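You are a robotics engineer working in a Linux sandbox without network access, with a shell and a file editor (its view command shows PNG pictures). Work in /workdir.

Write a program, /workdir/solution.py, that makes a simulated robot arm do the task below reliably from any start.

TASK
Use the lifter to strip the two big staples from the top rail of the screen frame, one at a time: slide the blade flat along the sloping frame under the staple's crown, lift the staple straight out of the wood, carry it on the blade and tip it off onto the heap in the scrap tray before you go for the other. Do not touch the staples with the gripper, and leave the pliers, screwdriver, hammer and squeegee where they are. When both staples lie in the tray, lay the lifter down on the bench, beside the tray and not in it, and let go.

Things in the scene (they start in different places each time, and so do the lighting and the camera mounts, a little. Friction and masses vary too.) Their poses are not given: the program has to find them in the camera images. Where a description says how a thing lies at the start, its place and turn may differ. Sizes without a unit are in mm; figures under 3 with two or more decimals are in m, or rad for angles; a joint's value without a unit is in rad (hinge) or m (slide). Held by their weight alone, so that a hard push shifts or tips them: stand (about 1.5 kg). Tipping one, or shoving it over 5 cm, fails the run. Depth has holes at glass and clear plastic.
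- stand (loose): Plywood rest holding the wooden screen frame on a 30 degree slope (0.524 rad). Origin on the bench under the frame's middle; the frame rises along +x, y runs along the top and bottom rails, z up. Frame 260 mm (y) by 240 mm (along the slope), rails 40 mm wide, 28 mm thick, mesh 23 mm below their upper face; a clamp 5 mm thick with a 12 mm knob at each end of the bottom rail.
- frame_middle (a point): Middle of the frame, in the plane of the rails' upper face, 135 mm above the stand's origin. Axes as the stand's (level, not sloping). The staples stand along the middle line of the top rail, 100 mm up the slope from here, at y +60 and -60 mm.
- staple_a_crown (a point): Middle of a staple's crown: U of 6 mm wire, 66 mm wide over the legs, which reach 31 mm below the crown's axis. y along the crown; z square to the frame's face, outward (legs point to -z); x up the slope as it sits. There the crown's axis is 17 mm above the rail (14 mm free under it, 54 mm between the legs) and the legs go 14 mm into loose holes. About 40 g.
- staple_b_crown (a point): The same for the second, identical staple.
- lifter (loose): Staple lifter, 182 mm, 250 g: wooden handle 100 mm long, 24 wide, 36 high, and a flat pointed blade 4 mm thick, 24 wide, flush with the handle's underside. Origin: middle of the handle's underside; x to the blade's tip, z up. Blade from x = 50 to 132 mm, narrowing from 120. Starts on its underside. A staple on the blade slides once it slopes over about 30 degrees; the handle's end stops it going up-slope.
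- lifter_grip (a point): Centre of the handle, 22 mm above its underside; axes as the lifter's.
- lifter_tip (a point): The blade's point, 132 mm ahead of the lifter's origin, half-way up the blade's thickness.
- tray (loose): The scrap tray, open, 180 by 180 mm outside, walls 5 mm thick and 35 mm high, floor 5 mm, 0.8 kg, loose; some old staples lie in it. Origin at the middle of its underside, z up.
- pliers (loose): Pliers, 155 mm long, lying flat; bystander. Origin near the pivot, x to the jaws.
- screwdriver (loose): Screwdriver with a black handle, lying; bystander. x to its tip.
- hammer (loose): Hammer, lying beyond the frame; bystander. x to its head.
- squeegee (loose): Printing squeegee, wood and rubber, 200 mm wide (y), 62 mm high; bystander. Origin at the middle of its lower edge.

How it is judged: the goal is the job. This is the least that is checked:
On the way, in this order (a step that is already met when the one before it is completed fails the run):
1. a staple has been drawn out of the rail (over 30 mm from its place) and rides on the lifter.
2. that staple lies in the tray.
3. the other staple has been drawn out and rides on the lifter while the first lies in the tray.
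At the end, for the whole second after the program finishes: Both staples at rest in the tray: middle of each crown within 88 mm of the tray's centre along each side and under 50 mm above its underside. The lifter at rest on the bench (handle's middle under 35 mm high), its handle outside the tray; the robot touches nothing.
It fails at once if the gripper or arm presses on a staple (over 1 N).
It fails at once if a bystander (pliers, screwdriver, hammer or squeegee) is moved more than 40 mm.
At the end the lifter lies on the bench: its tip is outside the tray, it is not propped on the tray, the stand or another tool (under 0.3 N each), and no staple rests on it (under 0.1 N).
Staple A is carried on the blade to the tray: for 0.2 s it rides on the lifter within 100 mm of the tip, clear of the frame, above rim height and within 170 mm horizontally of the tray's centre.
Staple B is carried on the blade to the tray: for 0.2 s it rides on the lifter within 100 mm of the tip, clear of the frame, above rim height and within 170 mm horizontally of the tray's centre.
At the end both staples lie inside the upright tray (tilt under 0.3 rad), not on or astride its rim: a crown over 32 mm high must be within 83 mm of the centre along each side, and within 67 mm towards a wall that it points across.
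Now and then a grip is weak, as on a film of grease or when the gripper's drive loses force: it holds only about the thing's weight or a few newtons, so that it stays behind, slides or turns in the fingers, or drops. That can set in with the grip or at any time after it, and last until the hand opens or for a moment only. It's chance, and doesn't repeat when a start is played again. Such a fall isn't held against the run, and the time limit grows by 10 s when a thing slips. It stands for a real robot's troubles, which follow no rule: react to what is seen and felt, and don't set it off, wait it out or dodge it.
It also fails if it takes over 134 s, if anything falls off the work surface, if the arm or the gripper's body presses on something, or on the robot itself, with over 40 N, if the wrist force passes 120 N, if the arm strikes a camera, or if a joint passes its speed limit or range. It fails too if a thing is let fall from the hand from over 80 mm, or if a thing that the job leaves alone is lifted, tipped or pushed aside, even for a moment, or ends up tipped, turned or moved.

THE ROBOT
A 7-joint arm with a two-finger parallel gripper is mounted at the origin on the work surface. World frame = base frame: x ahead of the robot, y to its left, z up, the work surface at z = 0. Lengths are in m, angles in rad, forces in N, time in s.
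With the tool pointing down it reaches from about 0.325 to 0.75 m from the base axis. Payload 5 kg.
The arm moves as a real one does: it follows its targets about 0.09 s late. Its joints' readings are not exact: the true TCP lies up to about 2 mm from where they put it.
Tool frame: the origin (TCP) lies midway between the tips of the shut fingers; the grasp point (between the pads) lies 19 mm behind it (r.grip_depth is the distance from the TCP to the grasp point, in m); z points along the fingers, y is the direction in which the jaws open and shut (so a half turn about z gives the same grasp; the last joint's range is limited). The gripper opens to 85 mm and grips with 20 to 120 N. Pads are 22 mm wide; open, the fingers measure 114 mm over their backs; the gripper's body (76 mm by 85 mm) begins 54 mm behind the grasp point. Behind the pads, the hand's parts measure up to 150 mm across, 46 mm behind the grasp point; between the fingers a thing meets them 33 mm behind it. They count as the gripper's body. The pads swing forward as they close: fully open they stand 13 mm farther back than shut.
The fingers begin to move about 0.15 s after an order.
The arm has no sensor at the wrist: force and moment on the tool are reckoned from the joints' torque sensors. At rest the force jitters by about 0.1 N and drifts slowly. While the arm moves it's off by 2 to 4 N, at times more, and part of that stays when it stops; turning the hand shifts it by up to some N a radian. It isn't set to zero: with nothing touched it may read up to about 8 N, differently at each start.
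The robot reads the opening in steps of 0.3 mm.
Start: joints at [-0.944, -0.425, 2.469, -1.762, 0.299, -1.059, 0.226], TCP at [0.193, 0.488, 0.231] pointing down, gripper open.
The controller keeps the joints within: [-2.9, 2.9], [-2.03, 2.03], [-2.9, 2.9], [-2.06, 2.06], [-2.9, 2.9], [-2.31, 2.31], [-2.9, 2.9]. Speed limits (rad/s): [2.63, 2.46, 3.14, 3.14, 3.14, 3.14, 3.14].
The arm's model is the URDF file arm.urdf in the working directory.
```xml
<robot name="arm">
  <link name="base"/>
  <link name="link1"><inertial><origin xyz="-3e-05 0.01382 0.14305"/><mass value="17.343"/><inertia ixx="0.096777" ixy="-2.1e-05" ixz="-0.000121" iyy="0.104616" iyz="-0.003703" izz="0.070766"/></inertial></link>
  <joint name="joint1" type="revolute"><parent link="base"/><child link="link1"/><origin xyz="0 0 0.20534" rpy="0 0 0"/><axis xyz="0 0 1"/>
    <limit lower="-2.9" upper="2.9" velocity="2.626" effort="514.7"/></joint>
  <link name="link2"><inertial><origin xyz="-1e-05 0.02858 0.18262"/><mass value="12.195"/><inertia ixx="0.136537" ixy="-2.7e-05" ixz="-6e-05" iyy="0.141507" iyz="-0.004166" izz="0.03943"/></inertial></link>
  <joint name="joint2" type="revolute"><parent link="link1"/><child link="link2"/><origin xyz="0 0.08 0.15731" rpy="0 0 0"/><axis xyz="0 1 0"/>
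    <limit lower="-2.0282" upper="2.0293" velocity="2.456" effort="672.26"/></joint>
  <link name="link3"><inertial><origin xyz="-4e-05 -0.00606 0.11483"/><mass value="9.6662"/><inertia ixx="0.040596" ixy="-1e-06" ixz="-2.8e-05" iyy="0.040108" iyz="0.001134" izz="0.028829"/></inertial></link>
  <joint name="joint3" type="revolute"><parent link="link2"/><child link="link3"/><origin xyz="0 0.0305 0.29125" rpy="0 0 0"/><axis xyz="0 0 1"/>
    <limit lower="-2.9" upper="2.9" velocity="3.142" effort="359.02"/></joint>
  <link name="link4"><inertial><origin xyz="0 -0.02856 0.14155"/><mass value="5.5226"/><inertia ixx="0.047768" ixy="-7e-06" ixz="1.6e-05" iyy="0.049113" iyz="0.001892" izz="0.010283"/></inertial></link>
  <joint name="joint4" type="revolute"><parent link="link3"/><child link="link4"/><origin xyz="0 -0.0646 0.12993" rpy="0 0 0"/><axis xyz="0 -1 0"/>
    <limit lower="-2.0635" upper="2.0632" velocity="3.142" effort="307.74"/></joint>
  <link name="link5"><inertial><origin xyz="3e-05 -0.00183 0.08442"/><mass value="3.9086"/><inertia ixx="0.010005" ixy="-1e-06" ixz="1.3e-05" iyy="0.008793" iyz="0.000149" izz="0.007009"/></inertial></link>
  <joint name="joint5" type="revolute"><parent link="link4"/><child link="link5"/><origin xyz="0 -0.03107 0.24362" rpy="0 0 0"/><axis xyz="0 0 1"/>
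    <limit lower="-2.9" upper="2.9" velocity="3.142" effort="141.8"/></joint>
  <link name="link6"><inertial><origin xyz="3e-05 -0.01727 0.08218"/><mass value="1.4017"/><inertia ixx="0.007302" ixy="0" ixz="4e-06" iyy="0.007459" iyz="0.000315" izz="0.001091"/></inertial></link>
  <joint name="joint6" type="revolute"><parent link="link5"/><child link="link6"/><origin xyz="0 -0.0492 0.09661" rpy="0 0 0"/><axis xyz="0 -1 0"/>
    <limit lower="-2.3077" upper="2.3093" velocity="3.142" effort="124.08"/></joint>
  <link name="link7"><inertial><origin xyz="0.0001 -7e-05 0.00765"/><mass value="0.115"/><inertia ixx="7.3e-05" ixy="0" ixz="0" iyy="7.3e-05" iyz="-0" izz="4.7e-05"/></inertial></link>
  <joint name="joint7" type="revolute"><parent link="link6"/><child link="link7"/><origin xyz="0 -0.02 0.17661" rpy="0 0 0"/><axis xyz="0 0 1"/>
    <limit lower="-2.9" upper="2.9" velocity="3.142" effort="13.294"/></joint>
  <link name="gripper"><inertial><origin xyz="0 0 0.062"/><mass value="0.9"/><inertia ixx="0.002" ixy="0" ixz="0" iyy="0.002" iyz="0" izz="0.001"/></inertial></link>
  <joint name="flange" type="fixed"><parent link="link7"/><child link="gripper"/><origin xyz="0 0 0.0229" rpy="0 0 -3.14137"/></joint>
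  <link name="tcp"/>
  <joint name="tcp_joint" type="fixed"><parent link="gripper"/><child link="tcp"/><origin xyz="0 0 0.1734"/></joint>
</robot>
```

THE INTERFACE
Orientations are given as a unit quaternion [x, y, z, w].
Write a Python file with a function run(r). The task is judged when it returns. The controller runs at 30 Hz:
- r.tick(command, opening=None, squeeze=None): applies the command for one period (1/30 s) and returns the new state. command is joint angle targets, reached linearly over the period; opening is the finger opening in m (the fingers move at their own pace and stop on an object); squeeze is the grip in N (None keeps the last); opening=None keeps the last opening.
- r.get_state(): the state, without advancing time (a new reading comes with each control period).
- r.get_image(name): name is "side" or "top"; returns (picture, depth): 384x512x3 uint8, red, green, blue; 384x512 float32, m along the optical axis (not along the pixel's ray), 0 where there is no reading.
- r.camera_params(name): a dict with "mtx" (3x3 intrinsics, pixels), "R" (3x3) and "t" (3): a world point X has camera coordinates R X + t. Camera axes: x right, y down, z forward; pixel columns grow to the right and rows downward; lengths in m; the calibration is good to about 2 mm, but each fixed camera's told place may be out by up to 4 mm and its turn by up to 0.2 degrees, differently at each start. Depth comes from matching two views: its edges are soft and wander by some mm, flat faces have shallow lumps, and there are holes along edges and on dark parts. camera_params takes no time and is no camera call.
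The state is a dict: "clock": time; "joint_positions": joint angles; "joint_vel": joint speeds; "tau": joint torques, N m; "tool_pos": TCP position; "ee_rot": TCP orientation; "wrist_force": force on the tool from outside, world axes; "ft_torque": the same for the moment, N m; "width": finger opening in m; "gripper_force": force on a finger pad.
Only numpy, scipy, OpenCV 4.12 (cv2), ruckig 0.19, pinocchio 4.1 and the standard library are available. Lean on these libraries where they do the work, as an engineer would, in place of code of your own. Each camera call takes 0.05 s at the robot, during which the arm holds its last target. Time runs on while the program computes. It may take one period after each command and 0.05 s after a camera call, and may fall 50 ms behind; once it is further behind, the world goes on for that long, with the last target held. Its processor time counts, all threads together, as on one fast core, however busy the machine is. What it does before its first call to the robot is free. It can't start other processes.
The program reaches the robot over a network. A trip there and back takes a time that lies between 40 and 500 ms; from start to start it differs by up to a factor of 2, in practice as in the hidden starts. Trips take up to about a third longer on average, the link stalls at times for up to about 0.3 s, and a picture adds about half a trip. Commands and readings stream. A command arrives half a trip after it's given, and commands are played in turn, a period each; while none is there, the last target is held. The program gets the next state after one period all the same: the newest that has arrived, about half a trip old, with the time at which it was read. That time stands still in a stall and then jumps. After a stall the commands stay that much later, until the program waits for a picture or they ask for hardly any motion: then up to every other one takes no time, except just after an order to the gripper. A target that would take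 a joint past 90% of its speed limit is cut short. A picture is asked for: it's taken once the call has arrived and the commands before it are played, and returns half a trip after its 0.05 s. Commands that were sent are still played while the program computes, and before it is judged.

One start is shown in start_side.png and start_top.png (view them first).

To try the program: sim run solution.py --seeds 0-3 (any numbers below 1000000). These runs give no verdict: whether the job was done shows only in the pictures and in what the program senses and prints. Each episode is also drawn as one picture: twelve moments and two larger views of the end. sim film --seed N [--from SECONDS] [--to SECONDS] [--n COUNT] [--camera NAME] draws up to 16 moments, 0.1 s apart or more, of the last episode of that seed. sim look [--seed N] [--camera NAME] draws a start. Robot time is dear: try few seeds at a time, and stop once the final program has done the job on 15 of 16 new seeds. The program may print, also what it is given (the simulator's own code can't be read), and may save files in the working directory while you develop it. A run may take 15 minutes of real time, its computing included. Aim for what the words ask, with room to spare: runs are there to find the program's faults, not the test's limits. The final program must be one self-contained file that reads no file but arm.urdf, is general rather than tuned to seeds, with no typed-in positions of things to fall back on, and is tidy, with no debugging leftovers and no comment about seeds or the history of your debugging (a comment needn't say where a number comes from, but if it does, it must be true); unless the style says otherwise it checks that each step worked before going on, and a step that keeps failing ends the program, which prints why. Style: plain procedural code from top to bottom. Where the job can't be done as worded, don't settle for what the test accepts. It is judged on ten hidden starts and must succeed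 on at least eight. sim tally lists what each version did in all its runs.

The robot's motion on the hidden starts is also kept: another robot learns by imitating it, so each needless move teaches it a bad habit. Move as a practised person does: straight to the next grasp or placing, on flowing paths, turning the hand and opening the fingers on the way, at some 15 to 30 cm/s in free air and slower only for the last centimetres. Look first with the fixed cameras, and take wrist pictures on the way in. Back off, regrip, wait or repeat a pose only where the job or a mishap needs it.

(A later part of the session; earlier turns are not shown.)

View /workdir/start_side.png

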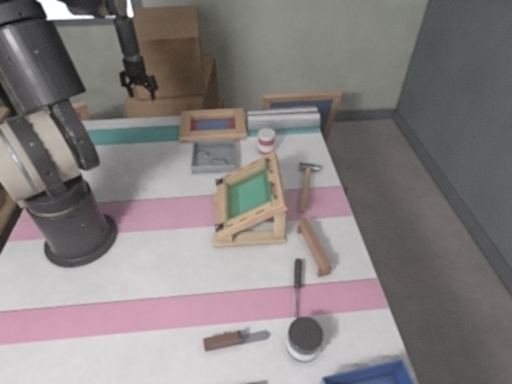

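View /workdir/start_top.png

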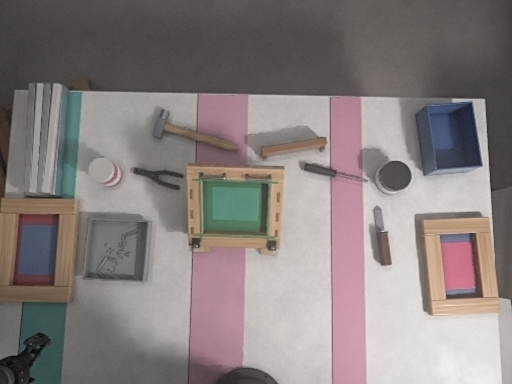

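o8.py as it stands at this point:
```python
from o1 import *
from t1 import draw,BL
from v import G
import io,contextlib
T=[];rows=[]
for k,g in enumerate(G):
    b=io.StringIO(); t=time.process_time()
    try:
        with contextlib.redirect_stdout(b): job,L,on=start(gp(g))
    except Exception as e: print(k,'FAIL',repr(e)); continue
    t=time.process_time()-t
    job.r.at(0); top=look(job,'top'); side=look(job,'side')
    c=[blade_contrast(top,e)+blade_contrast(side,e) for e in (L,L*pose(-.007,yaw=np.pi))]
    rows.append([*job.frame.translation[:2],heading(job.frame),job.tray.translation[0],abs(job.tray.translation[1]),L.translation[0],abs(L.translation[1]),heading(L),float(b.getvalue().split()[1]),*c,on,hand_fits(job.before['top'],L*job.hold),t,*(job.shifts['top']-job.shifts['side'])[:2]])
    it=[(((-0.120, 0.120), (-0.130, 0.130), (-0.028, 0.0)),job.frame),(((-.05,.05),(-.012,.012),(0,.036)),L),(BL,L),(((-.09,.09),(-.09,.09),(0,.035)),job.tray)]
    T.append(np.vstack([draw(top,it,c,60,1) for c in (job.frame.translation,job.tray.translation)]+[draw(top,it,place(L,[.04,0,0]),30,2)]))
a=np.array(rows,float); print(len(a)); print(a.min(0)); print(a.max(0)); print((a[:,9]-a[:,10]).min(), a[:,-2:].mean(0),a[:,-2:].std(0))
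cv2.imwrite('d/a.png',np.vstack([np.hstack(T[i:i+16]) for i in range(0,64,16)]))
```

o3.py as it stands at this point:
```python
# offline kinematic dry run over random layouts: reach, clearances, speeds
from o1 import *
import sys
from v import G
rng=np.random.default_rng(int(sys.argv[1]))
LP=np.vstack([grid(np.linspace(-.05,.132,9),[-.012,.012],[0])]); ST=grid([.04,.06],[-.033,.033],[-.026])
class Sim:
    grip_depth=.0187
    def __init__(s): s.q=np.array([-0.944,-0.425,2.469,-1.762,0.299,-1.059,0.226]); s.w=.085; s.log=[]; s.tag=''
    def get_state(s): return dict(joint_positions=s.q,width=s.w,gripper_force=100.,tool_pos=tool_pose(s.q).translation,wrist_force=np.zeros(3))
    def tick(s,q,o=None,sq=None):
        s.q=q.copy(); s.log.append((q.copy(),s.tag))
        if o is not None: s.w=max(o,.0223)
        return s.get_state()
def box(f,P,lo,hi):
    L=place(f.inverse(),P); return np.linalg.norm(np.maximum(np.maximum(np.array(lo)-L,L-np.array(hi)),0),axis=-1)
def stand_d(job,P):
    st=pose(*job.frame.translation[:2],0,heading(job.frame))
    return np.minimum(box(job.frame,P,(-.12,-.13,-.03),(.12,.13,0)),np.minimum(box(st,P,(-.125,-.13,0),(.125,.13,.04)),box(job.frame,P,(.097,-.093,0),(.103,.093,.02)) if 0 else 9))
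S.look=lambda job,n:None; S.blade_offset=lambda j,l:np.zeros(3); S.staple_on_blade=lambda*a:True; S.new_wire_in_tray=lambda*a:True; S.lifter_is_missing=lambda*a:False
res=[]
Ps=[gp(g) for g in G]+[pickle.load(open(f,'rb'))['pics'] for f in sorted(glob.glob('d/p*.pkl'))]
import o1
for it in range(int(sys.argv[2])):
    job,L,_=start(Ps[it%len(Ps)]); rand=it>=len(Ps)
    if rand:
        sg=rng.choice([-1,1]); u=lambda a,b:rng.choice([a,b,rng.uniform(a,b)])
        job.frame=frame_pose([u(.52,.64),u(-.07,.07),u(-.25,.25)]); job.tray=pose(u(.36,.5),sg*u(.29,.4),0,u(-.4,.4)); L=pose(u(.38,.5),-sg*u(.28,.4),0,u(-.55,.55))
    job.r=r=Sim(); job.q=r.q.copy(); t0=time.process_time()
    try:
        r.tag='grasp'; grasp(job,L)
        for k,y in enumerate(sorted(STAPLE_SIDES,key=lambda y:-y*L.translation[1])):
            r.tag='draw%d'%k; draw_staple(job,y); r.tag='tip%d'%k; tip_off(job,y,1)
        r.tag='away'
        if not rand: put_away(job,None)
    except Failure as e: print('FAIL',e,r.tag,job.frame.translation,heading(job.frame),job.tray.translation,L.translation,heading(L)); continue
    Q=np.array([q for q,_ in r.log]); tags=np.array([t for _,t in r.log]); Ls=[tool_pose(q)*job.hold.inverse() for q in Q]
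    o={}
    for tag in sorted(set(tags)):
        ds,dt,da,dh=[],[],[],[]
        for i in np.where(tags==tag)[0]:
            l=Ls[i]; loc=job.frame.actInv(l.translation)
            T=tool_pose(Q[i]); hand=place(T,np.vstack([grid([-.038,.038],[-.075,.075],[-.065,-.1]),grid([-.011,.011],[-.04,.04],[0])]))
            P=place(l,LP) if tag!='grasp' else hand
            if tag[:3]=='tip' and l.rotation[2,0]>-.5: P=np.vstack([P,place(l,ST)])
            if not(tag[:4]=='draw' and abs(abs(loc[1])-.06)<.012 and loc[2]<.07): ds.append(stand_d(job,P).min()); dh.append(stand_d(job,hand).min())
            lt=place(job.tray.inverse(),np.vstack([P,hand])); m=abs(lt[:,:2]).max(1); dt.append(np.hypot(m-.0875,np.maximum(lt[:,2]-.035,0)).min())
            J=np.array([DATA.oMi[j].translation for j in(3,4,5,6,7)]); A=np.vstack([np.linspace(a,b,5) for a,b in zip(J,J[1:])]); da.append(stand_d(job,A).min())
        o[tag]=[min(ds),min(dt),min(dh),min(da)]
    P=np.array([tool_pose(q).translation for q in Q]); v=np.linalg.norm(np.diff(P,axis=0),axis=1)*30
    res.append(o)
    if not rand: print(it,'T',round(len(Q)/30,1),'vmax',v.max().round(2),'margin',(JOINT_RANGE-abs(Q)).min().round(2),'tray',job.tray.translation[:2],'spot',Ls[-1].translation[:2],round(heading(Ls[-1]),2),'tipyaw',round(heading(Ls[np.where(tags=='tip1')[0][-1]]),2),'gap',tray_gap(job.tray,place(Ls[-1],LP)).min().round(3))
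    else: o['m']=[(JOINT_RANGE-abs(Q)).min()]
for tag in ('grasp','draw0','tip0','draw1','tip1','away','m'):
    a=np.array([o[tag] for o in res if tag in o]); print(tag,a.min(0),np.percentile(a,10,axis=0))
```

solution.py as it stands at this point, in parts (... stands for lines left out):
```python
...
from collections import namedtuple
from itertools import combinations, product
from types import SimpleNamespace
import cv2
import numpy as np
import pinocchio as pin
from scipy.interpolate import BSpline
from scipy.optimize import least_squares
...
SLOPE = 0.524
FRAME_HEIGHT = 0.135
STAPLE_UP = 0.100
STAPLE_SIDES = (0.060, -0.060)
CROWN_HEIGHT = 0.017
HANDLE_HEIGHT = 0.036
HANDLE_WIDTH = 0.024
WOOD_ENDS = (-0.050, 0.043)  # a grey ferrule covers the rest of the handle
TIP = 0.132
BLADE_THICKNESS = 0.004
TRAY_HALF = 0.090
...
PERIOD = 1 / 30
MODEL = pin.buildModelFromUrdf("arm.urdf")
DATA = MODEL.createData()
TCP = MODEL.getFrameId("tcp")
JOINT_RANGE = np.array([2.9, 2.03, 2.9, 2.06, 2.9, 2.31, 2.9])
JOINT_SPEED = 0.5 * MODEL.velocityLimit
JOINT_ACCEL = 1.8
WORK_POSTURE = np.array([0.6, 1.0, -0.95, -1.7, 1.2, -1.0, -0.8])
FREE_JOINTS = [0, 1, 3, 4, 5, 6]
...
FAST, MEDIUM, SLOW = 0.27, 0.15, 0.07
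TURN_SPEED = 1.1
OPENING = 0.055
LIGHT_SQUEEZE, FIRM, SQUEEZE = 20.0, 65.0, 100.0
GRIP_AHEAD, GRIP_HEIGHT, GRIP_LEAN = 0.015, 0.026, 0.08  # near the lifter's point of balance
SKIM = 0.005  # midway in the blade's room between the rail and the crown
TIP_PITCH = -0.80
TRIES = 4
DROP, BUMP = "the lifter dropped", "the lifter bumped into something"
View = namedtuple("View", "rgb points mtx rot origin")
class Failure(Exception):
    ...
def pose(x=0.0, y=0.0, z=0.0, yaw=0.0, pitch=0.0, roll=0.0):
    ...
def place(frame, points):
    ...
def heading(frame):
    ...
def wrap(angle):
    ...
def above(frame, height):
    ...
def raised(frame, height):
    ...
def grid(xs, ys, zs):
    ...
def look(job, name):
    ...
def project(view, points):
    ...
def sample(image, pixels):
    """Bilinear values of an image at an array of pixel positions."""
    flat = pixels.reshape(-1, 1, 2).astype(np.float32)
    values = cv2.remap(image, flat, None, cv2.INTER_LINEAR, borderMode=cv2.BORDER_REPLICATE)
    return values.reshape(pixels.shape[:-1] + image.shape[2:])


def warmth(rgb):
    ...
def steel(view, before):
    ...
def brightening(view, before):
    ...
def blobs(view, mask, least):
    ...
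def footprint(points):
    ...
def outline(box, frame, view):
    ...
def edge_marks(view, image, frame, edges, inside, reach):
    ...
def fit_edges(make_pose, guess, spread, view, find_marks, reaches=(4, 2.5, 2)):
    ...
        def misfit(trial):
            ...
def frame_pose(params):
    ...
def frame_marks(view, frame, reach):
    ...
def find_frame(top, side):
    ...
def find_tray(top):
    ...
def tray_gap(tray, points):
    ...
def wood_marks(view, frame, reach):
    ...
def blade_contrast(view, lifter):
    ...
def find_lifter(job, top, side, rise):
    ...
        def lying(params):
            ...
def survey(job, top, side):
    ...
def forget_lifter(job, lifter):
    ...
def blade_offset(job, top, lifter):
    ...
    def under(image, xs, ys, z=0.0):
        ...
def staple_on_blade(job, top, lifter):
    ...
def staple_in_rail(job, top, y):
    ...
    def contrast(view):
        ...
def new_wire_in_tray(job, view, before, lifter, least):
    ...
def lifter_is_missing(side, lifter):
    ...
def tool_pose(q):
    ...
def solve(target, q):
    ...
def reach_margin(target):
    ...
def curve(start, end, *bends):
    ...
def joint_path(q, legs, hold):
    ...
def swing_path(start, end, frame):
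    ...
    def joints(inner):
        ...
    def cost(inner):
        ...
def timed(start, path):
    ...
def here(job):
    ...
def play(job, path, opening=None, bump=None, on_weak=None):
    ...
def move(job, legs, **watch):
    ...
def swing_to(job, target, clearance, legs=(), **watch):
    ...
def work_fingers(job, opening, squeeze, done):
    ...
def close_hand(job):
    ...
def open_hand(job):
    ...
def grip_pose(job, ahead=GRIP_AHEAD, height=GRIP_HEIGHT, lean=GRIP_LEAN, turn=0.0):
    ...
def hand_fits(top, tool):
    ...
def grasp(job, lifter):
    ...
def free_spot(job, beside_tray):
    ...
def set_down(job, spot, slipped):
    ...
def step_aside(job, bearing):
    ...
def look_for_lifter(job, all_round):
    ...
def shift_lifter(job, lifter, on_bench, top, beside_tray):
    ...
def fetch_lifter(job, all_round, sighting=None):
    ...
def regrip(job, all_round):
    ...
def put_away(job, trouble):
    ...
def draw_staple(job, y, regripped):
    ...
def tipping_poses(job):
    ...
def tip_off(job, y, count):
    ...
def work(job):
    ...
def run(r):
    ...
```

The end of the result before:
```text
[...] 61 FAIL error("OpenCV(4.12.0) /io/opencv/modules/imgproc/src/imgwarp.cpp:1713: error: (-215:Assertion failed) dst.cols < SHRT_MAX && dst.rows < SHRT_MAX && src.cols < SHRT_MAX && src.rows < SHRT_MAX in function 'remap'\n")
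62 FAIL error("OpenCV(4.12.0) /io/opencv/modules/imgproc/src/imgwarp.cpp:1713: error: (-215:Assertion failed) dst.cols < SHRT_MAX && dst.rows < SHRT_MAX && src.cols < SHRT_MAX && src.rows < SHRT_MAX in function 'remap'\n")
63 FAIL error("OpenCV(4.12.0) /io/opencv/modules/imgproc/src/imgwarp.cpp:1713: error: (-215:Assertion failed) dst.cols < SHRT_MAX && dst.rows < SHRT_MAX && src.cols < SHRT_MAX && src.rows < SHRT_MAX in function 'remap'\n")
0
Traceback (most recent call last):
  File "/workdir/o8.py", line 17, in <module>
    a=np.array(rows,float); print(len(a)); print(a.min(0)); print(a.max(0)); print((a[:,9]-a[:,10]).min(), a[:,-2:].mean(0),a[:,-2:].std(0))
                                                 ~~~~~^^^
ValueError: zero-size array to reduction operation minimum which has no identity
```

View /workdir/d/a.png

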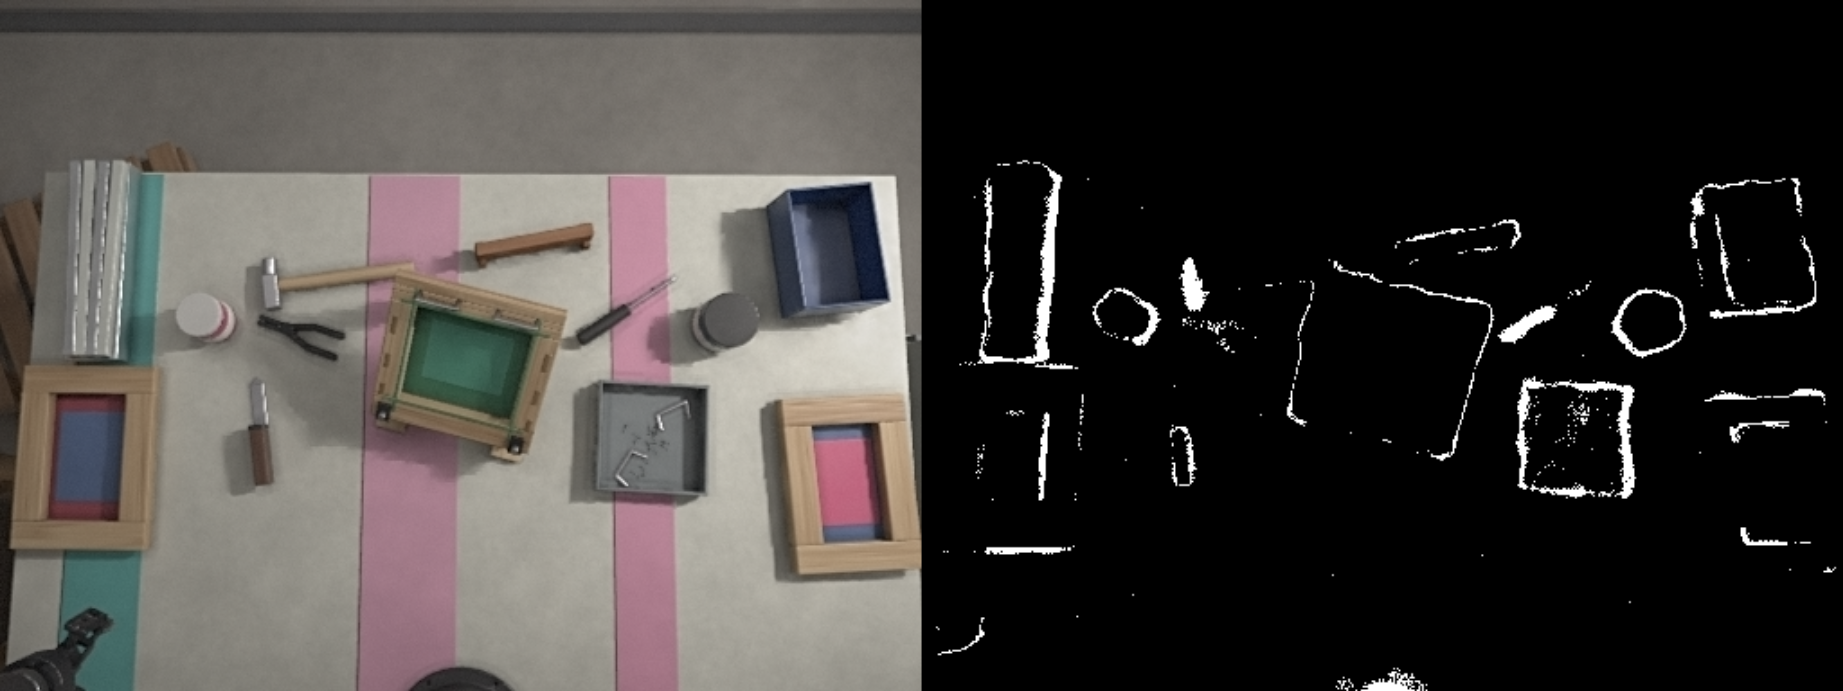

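```bash
cd /workdir; sed -i 's/flat = pixels.reshape(-1, 1, 2).astype(np.float32)/table = pixels.reshape(len(pixels), -1, 2).astype(np.float32)/; s/cv2.remap(image, flat,/cv2.remap(image, table,/' solution.py; python3 o8.py | cut -c1-200 | tail -20
```

View /workdir/d/a.png

```text
64
[ 0.504 -0.061 -0.241  0.372  0.268  0.39   0.262 -0.453  0.011  0.092  0.003  1.     0.     0.122 -0.008 -0.016]
[0.631 0.075 0.294 0.528 0.404 0.535 0.405 0.851 0.015 1.373 0.317 1.    1.    0.143 0.01  0.01 ]
0.08122572302818298 [ 0.001 -0.003] [0.004 0.005]
```

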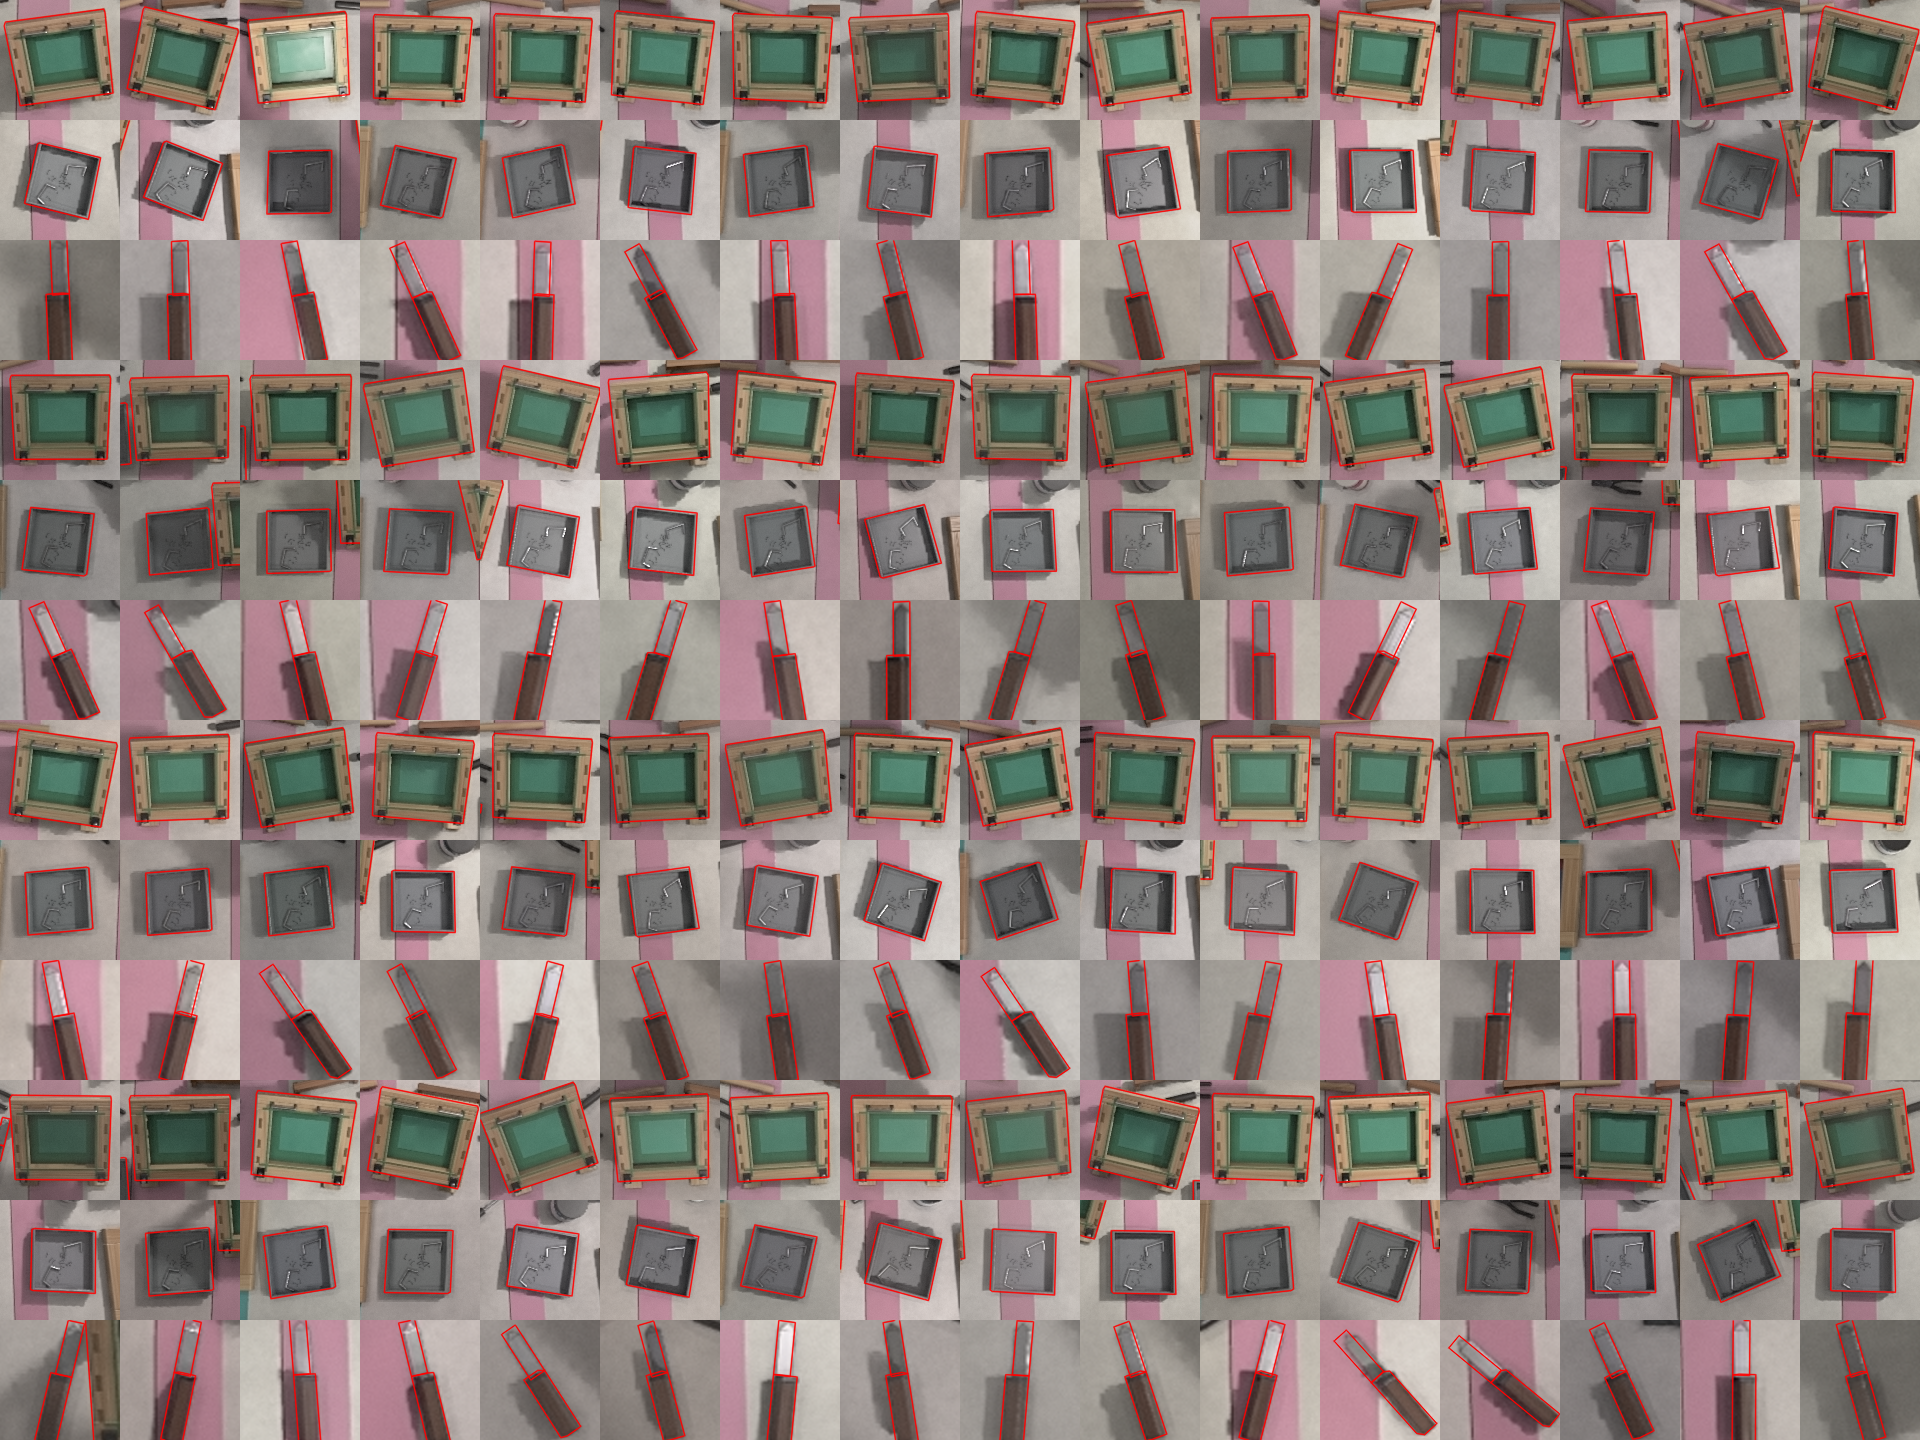

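```bash
cd /workdir; sed -i "s/S.blade_offset=lambda j,l/S.blade_offset=lambda j,t,l/; s/draw_staple(job,y)/draw_staple(job,y,False)/; s/job.q=r.q.copy();/job.q=r.q.copy(); job.loaded=False;/" o3.py
python3 - <<'E'
s=open('o3.py').read()
s=s.replace("    if not rand: print(it,","    if not rand and (min(min(o[t][0] for t in o)-.01,min(o[t][2] for t in o)-.015,o['away'][1])<.02 or (JOINT_RANGE-abs(Q)).min()<.1 or not hand_fits(job.before['top'],L*job.hold) or min(o[t][3] for t in o)<.14): print({str(t):np.array(o[t]).round(3).tolist() for t in o},reach_margin(L*job.hold),hand_fits(job.before['top'],L*job.hold),job.frame.translation,L.translation,heading(L),'\\n',it,").replace("    else: o['m']","    o['m']")
open('o3.py','w').write(s)
E
python3 o3.py 0 71 | grep -v trayfit
```

```text
{'away': [0.127, 0.013, 0.19, 0.275], 'draw0': [0.066, 0.31, 0.071, 0.189], 'draw1': [0.056, 0.054, 0.065, 0.208], 'grasp': [0.07, 0.24, 0.07, 0.189], 'tip0': [0.039, 0.054, 0.072, 0.268], 'tip1': [0.039, 0.054, 0.072, 0.268]} 0.6799831658141471 True [ 0.61  -0.042  0.135] [ 0.42 -0.31  0.  ] 0.42595717700828484 
 3 T 25.5 vmax 0.27 margin 0.12 tray [0.44 0.36] spot [0.29 0.25] -0.4 tipyaw -0.31 gap 0.041
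{'away': [0.068, 0.017, 0.107, 0.211], 'draw0': [0.052, 0.288, 0.065, 0.185], 'draw1': [0.057, 0.053, 0.065, 0.208], 'grasp': [0.09, 0.232, 0.09, 0.185], 'tip0': [0.039, 0.053, 0.072, 0.268], 'tip1': [0.039, 0.053, 0.072, 0.268]} 0.5032118607766061 True [ 0.568 -0.002  0.135] [ 0.535 -0.318  0.   ] 0.3755975766266802 
 16 T 25.4 vmax 0.27 margin 0.12 tray [0.432 0.364] spot [0.305 0.235] -0.2 tipyaw -0.32 gap 0.043
{'away': [0.124, 0.032, 0.087, 0.144], 'draw0': [0.057, 0.196, 0.064, 0.208], 'draw1': [0.06, 0.055, 0.069, 0.144], 'grasp': [0.132, 0.23, 0.132, 0.277], 'tip0': [0.039, 0.055, 0.072, 0.144], 'tip1': [0.039, 0.055, 0.072, 0.144]} 0.453258230974322 True [0.504 0.042 0.135] [ 0.504 -0.4    0.   ] 0.5171212078684722 
 17 T 24.6 vmax 0.27 margin 0.09 tray [0.46  0.292] spot [0.365 0.445] 0.0 tipyaw -0.45 gap 0.046
{'away': [0.118, 0.02, 0.181, 0.249], 'draw0': [0.058, 0.262, 0.066, 0.203], 'draw1': [0.06, 0.053, 0.07, 0.208], 'grasp': [0.106, 0.214, 0.106, 0.203], 'tip0': [0.039, 0.053, 0.072, 0.249], 'tip1': [0.039, 0.053, 0.072, 0.249]} 0.6078643004320667 True [0.596 0.007 0.135] [ 0.498 -0.303  0.   ] 0.006104488898488778 
 26 T 25.0 vmax 0.27 margin 0.14 tray [0.424 0.332] spot [0.26  0.265] -0.8 tipyaw -0.3 gap 0.026
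{'away': [0.11, 0.016, 0.169, 0.237], 'draw0': [0.062, 0.292, 0.07, 0.208], 'draw1': [0.061, 0.054, 0.07, 0.208], 'grasp': [0.149, 0.541, 0.149, 0.263], 'tip0': [0.039, 0.054, 0.072, 0.237], 'tip1': [0.039, 0.054, 0.072, 0.237]} 0.6886018690141045 True [ 0.628 -0.008  0.135] [0.39  0.317 0.   ] 0.2604822325738395 
 30 T 24.5 vmax 0.27 margin 0.12 tray [ 0.452 -0.384] spot [ 0.305 -0.26 ] 0.2 tipyaw 0.24 gap 0.042
{'away': [0.051, 0.019, 0.09, 0.196], 'draw0': [0.058, 0.258, 0.066, 0.208], 'draw1': [0.064, 0.054, 0.075, 0.208], 'grasp': [0.125, 0.491, 0.125, 0.235], 'tip0': [0.039, 0.054, 0.072, 0.228], 'tip1': [0.039, 0.054, 0.072, 0.228]} 0.6122293559168843 True [0.598 0.011 0.135] [0.47  0.339 0.   ] 0.34311360927365064 
 37 T 23.9 vmax 0.27 margin 0.13 tray [ 0.436 -0.324] spot [ 0.335 -0.185] 0.0 tipyaw 0.03 gap 0.033
{'away': [0.044, 0.019, 0.128, 0.209], 'draw0': [0.061, 0.247, 0.069, 0.208], 'draw1': [0.056, 0.053, 0.065, 0.208], 'grasp': [0.117, 0.256, 0.117, 0.251], 'tip0': [0.039, 0.053, 0.072, 0.246], 'tip1': [0.039, 0.053, 0.072, 0.246]} 0.625060599739542 True [ 0.599 -0.027  0.135] [ 0.434 -0.376  0.   ] 0.14715699707863228 
 43 T 25.2 vmax 0.27 margin 0.12 tray [0.472 0.316] spot [0.335 0.205] -0.4 tipyaw -0.46 gap 0.046
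{'away': [0.089, 0.014, 0.096, 0.191], 'draw0': [0.056, 0.305, 0.064, 0.208], 'draw1': [0.059, 0.053, 0.068, 0.191], 'grasp': [0.164, 0.574, 0.164, 0.268], 'tip0': [0.039, 0.053, 0.072, 0.191], 'tip1': [0.039, 0.053, 0.072, 0.191]} 0.6305795717152161 True [ 0.565 -0.032  0.135] [0.453 0.35  0.   ] -0.05729934168942099 
 46 T 24.2 vmax 0.27 margin 0.13 tray [ 0.444 -0.4  ] spot [ 0.305 -0.275] 0.2 tipyaw 0.28 gap 0.042
{'away': [0.222, 0.027, 0.278, 0.231], 'draw0': [0.008, 0.383, 0.0, 0.096], 'draw1': [0.055, 0.054, 0.064, 0.208], 'grasp': [0.0, 0.494, 0.0, 0.096], 'tip0': [0.039, 0.054, 0.072, 0.231], 'tip1': [0.039, 0.054, 0.072, 0.231]} 0.638986180359582 False [0.548 0.061 0.135] [0.499 0.262 0.   ] -0.22833358651742605 
 48 T 24.6 vmax 0.27 margin 0.13 tray [ 0.46 -0.4 ] spot [ 0.29  -0.395] 1.2 tipyaw 0.38 gap 0.036
{'away': [0.119, 0.015, 0.202, 0.273], 'draw0': [0.063, 0.264, 0.07, 0.208], 'draw1': [0.056, 0.053, 0.064, 0.208], 'grasp': [0.171, 0.236, 0.171, 0.323], 'tip0': [0.039, 0.053, 0.072, 0.268], 'tip1': [0.039, 0.053, 0.072, 0.268]} 0.6351715232879227 True [0.628 0.007 0.135] [ 0.391 -0.4    0.   ] -0.1257243353161519 
 54 T 25.8 vmax 0.27 margin 0.12 tray [0.432 0.356] spot [0.275 0.25 ] -0.4 tipyaw -0.34 gap 0.04
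{'away': [0.055, 0.01, 0.149, 0.213], 'draw0': [0.059, 0.196, 0.066, 0.208], 'draw1': [0.058, 0.054, 0.067, 0.208], 'grasp': [0.128, 0.253, 0.128, 0.252], 'tip0': [0.039, 0.054, 0.072, 0.213], 'tip1': [0.039, 0.054, 0.072, 0.213]} 0.6068164299138388 True [ 0.594 -0.004  0.135] [ 0.477 -0.383  0.   ] 0.7198683026923837 
 59 T 24.9 vmax 0.27 margin 0.12 tray [0.444 0.284] spot [0.29 0.19] -0.4 tipyaw -0.35 gap 0.037
{'away': [0.047, 0.018, 0.133, 0.214], 'draw0': [0.06, 0.234, 0.068, 0.208], 'draw1': [0.067, 0.054, 0.078, 0.208], 'grasp': [0.09, 0.418, 0.09, 0.214], 'tip0': [0.039, 0.054, 0.072, 0.224], 'tip1': [0.039, 0.054, 0.072, 0.224]} 0.6570188348725312 True [ 0.626 -0.014  0.135] [0.455 0.291 0.   ] 0.006199270595656301 
 64 T 23.7 vmax 0.27 margin 0.12 tray [ 0.428 -0.288] spot [ 0.305 -0.14 ] 0.0 tipyaw -0.14 gap 0.04
grasp [0.    0.2   0.    0.096] [0.06  0.219 0.06  0.169]
draw0 [0.008 0.196 0.    0.096] [0.055 0.214 0.055 0.169]
tip0 [0.039 0.053 0.072 0.144] [0.039 0.053 0.072 0.174]
draw1 [0.055 0.053 0.063 0.144] [0.056 0.053 0.064 0.174]
tip1 [0.039 0.053 0.072 0.144] [0.039 0.053 0.072 0.174]
away [0.035 0.01  0.083 0.144] [0.068 0.019 0.113 0.174]
m [0.086] [0.117]
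```

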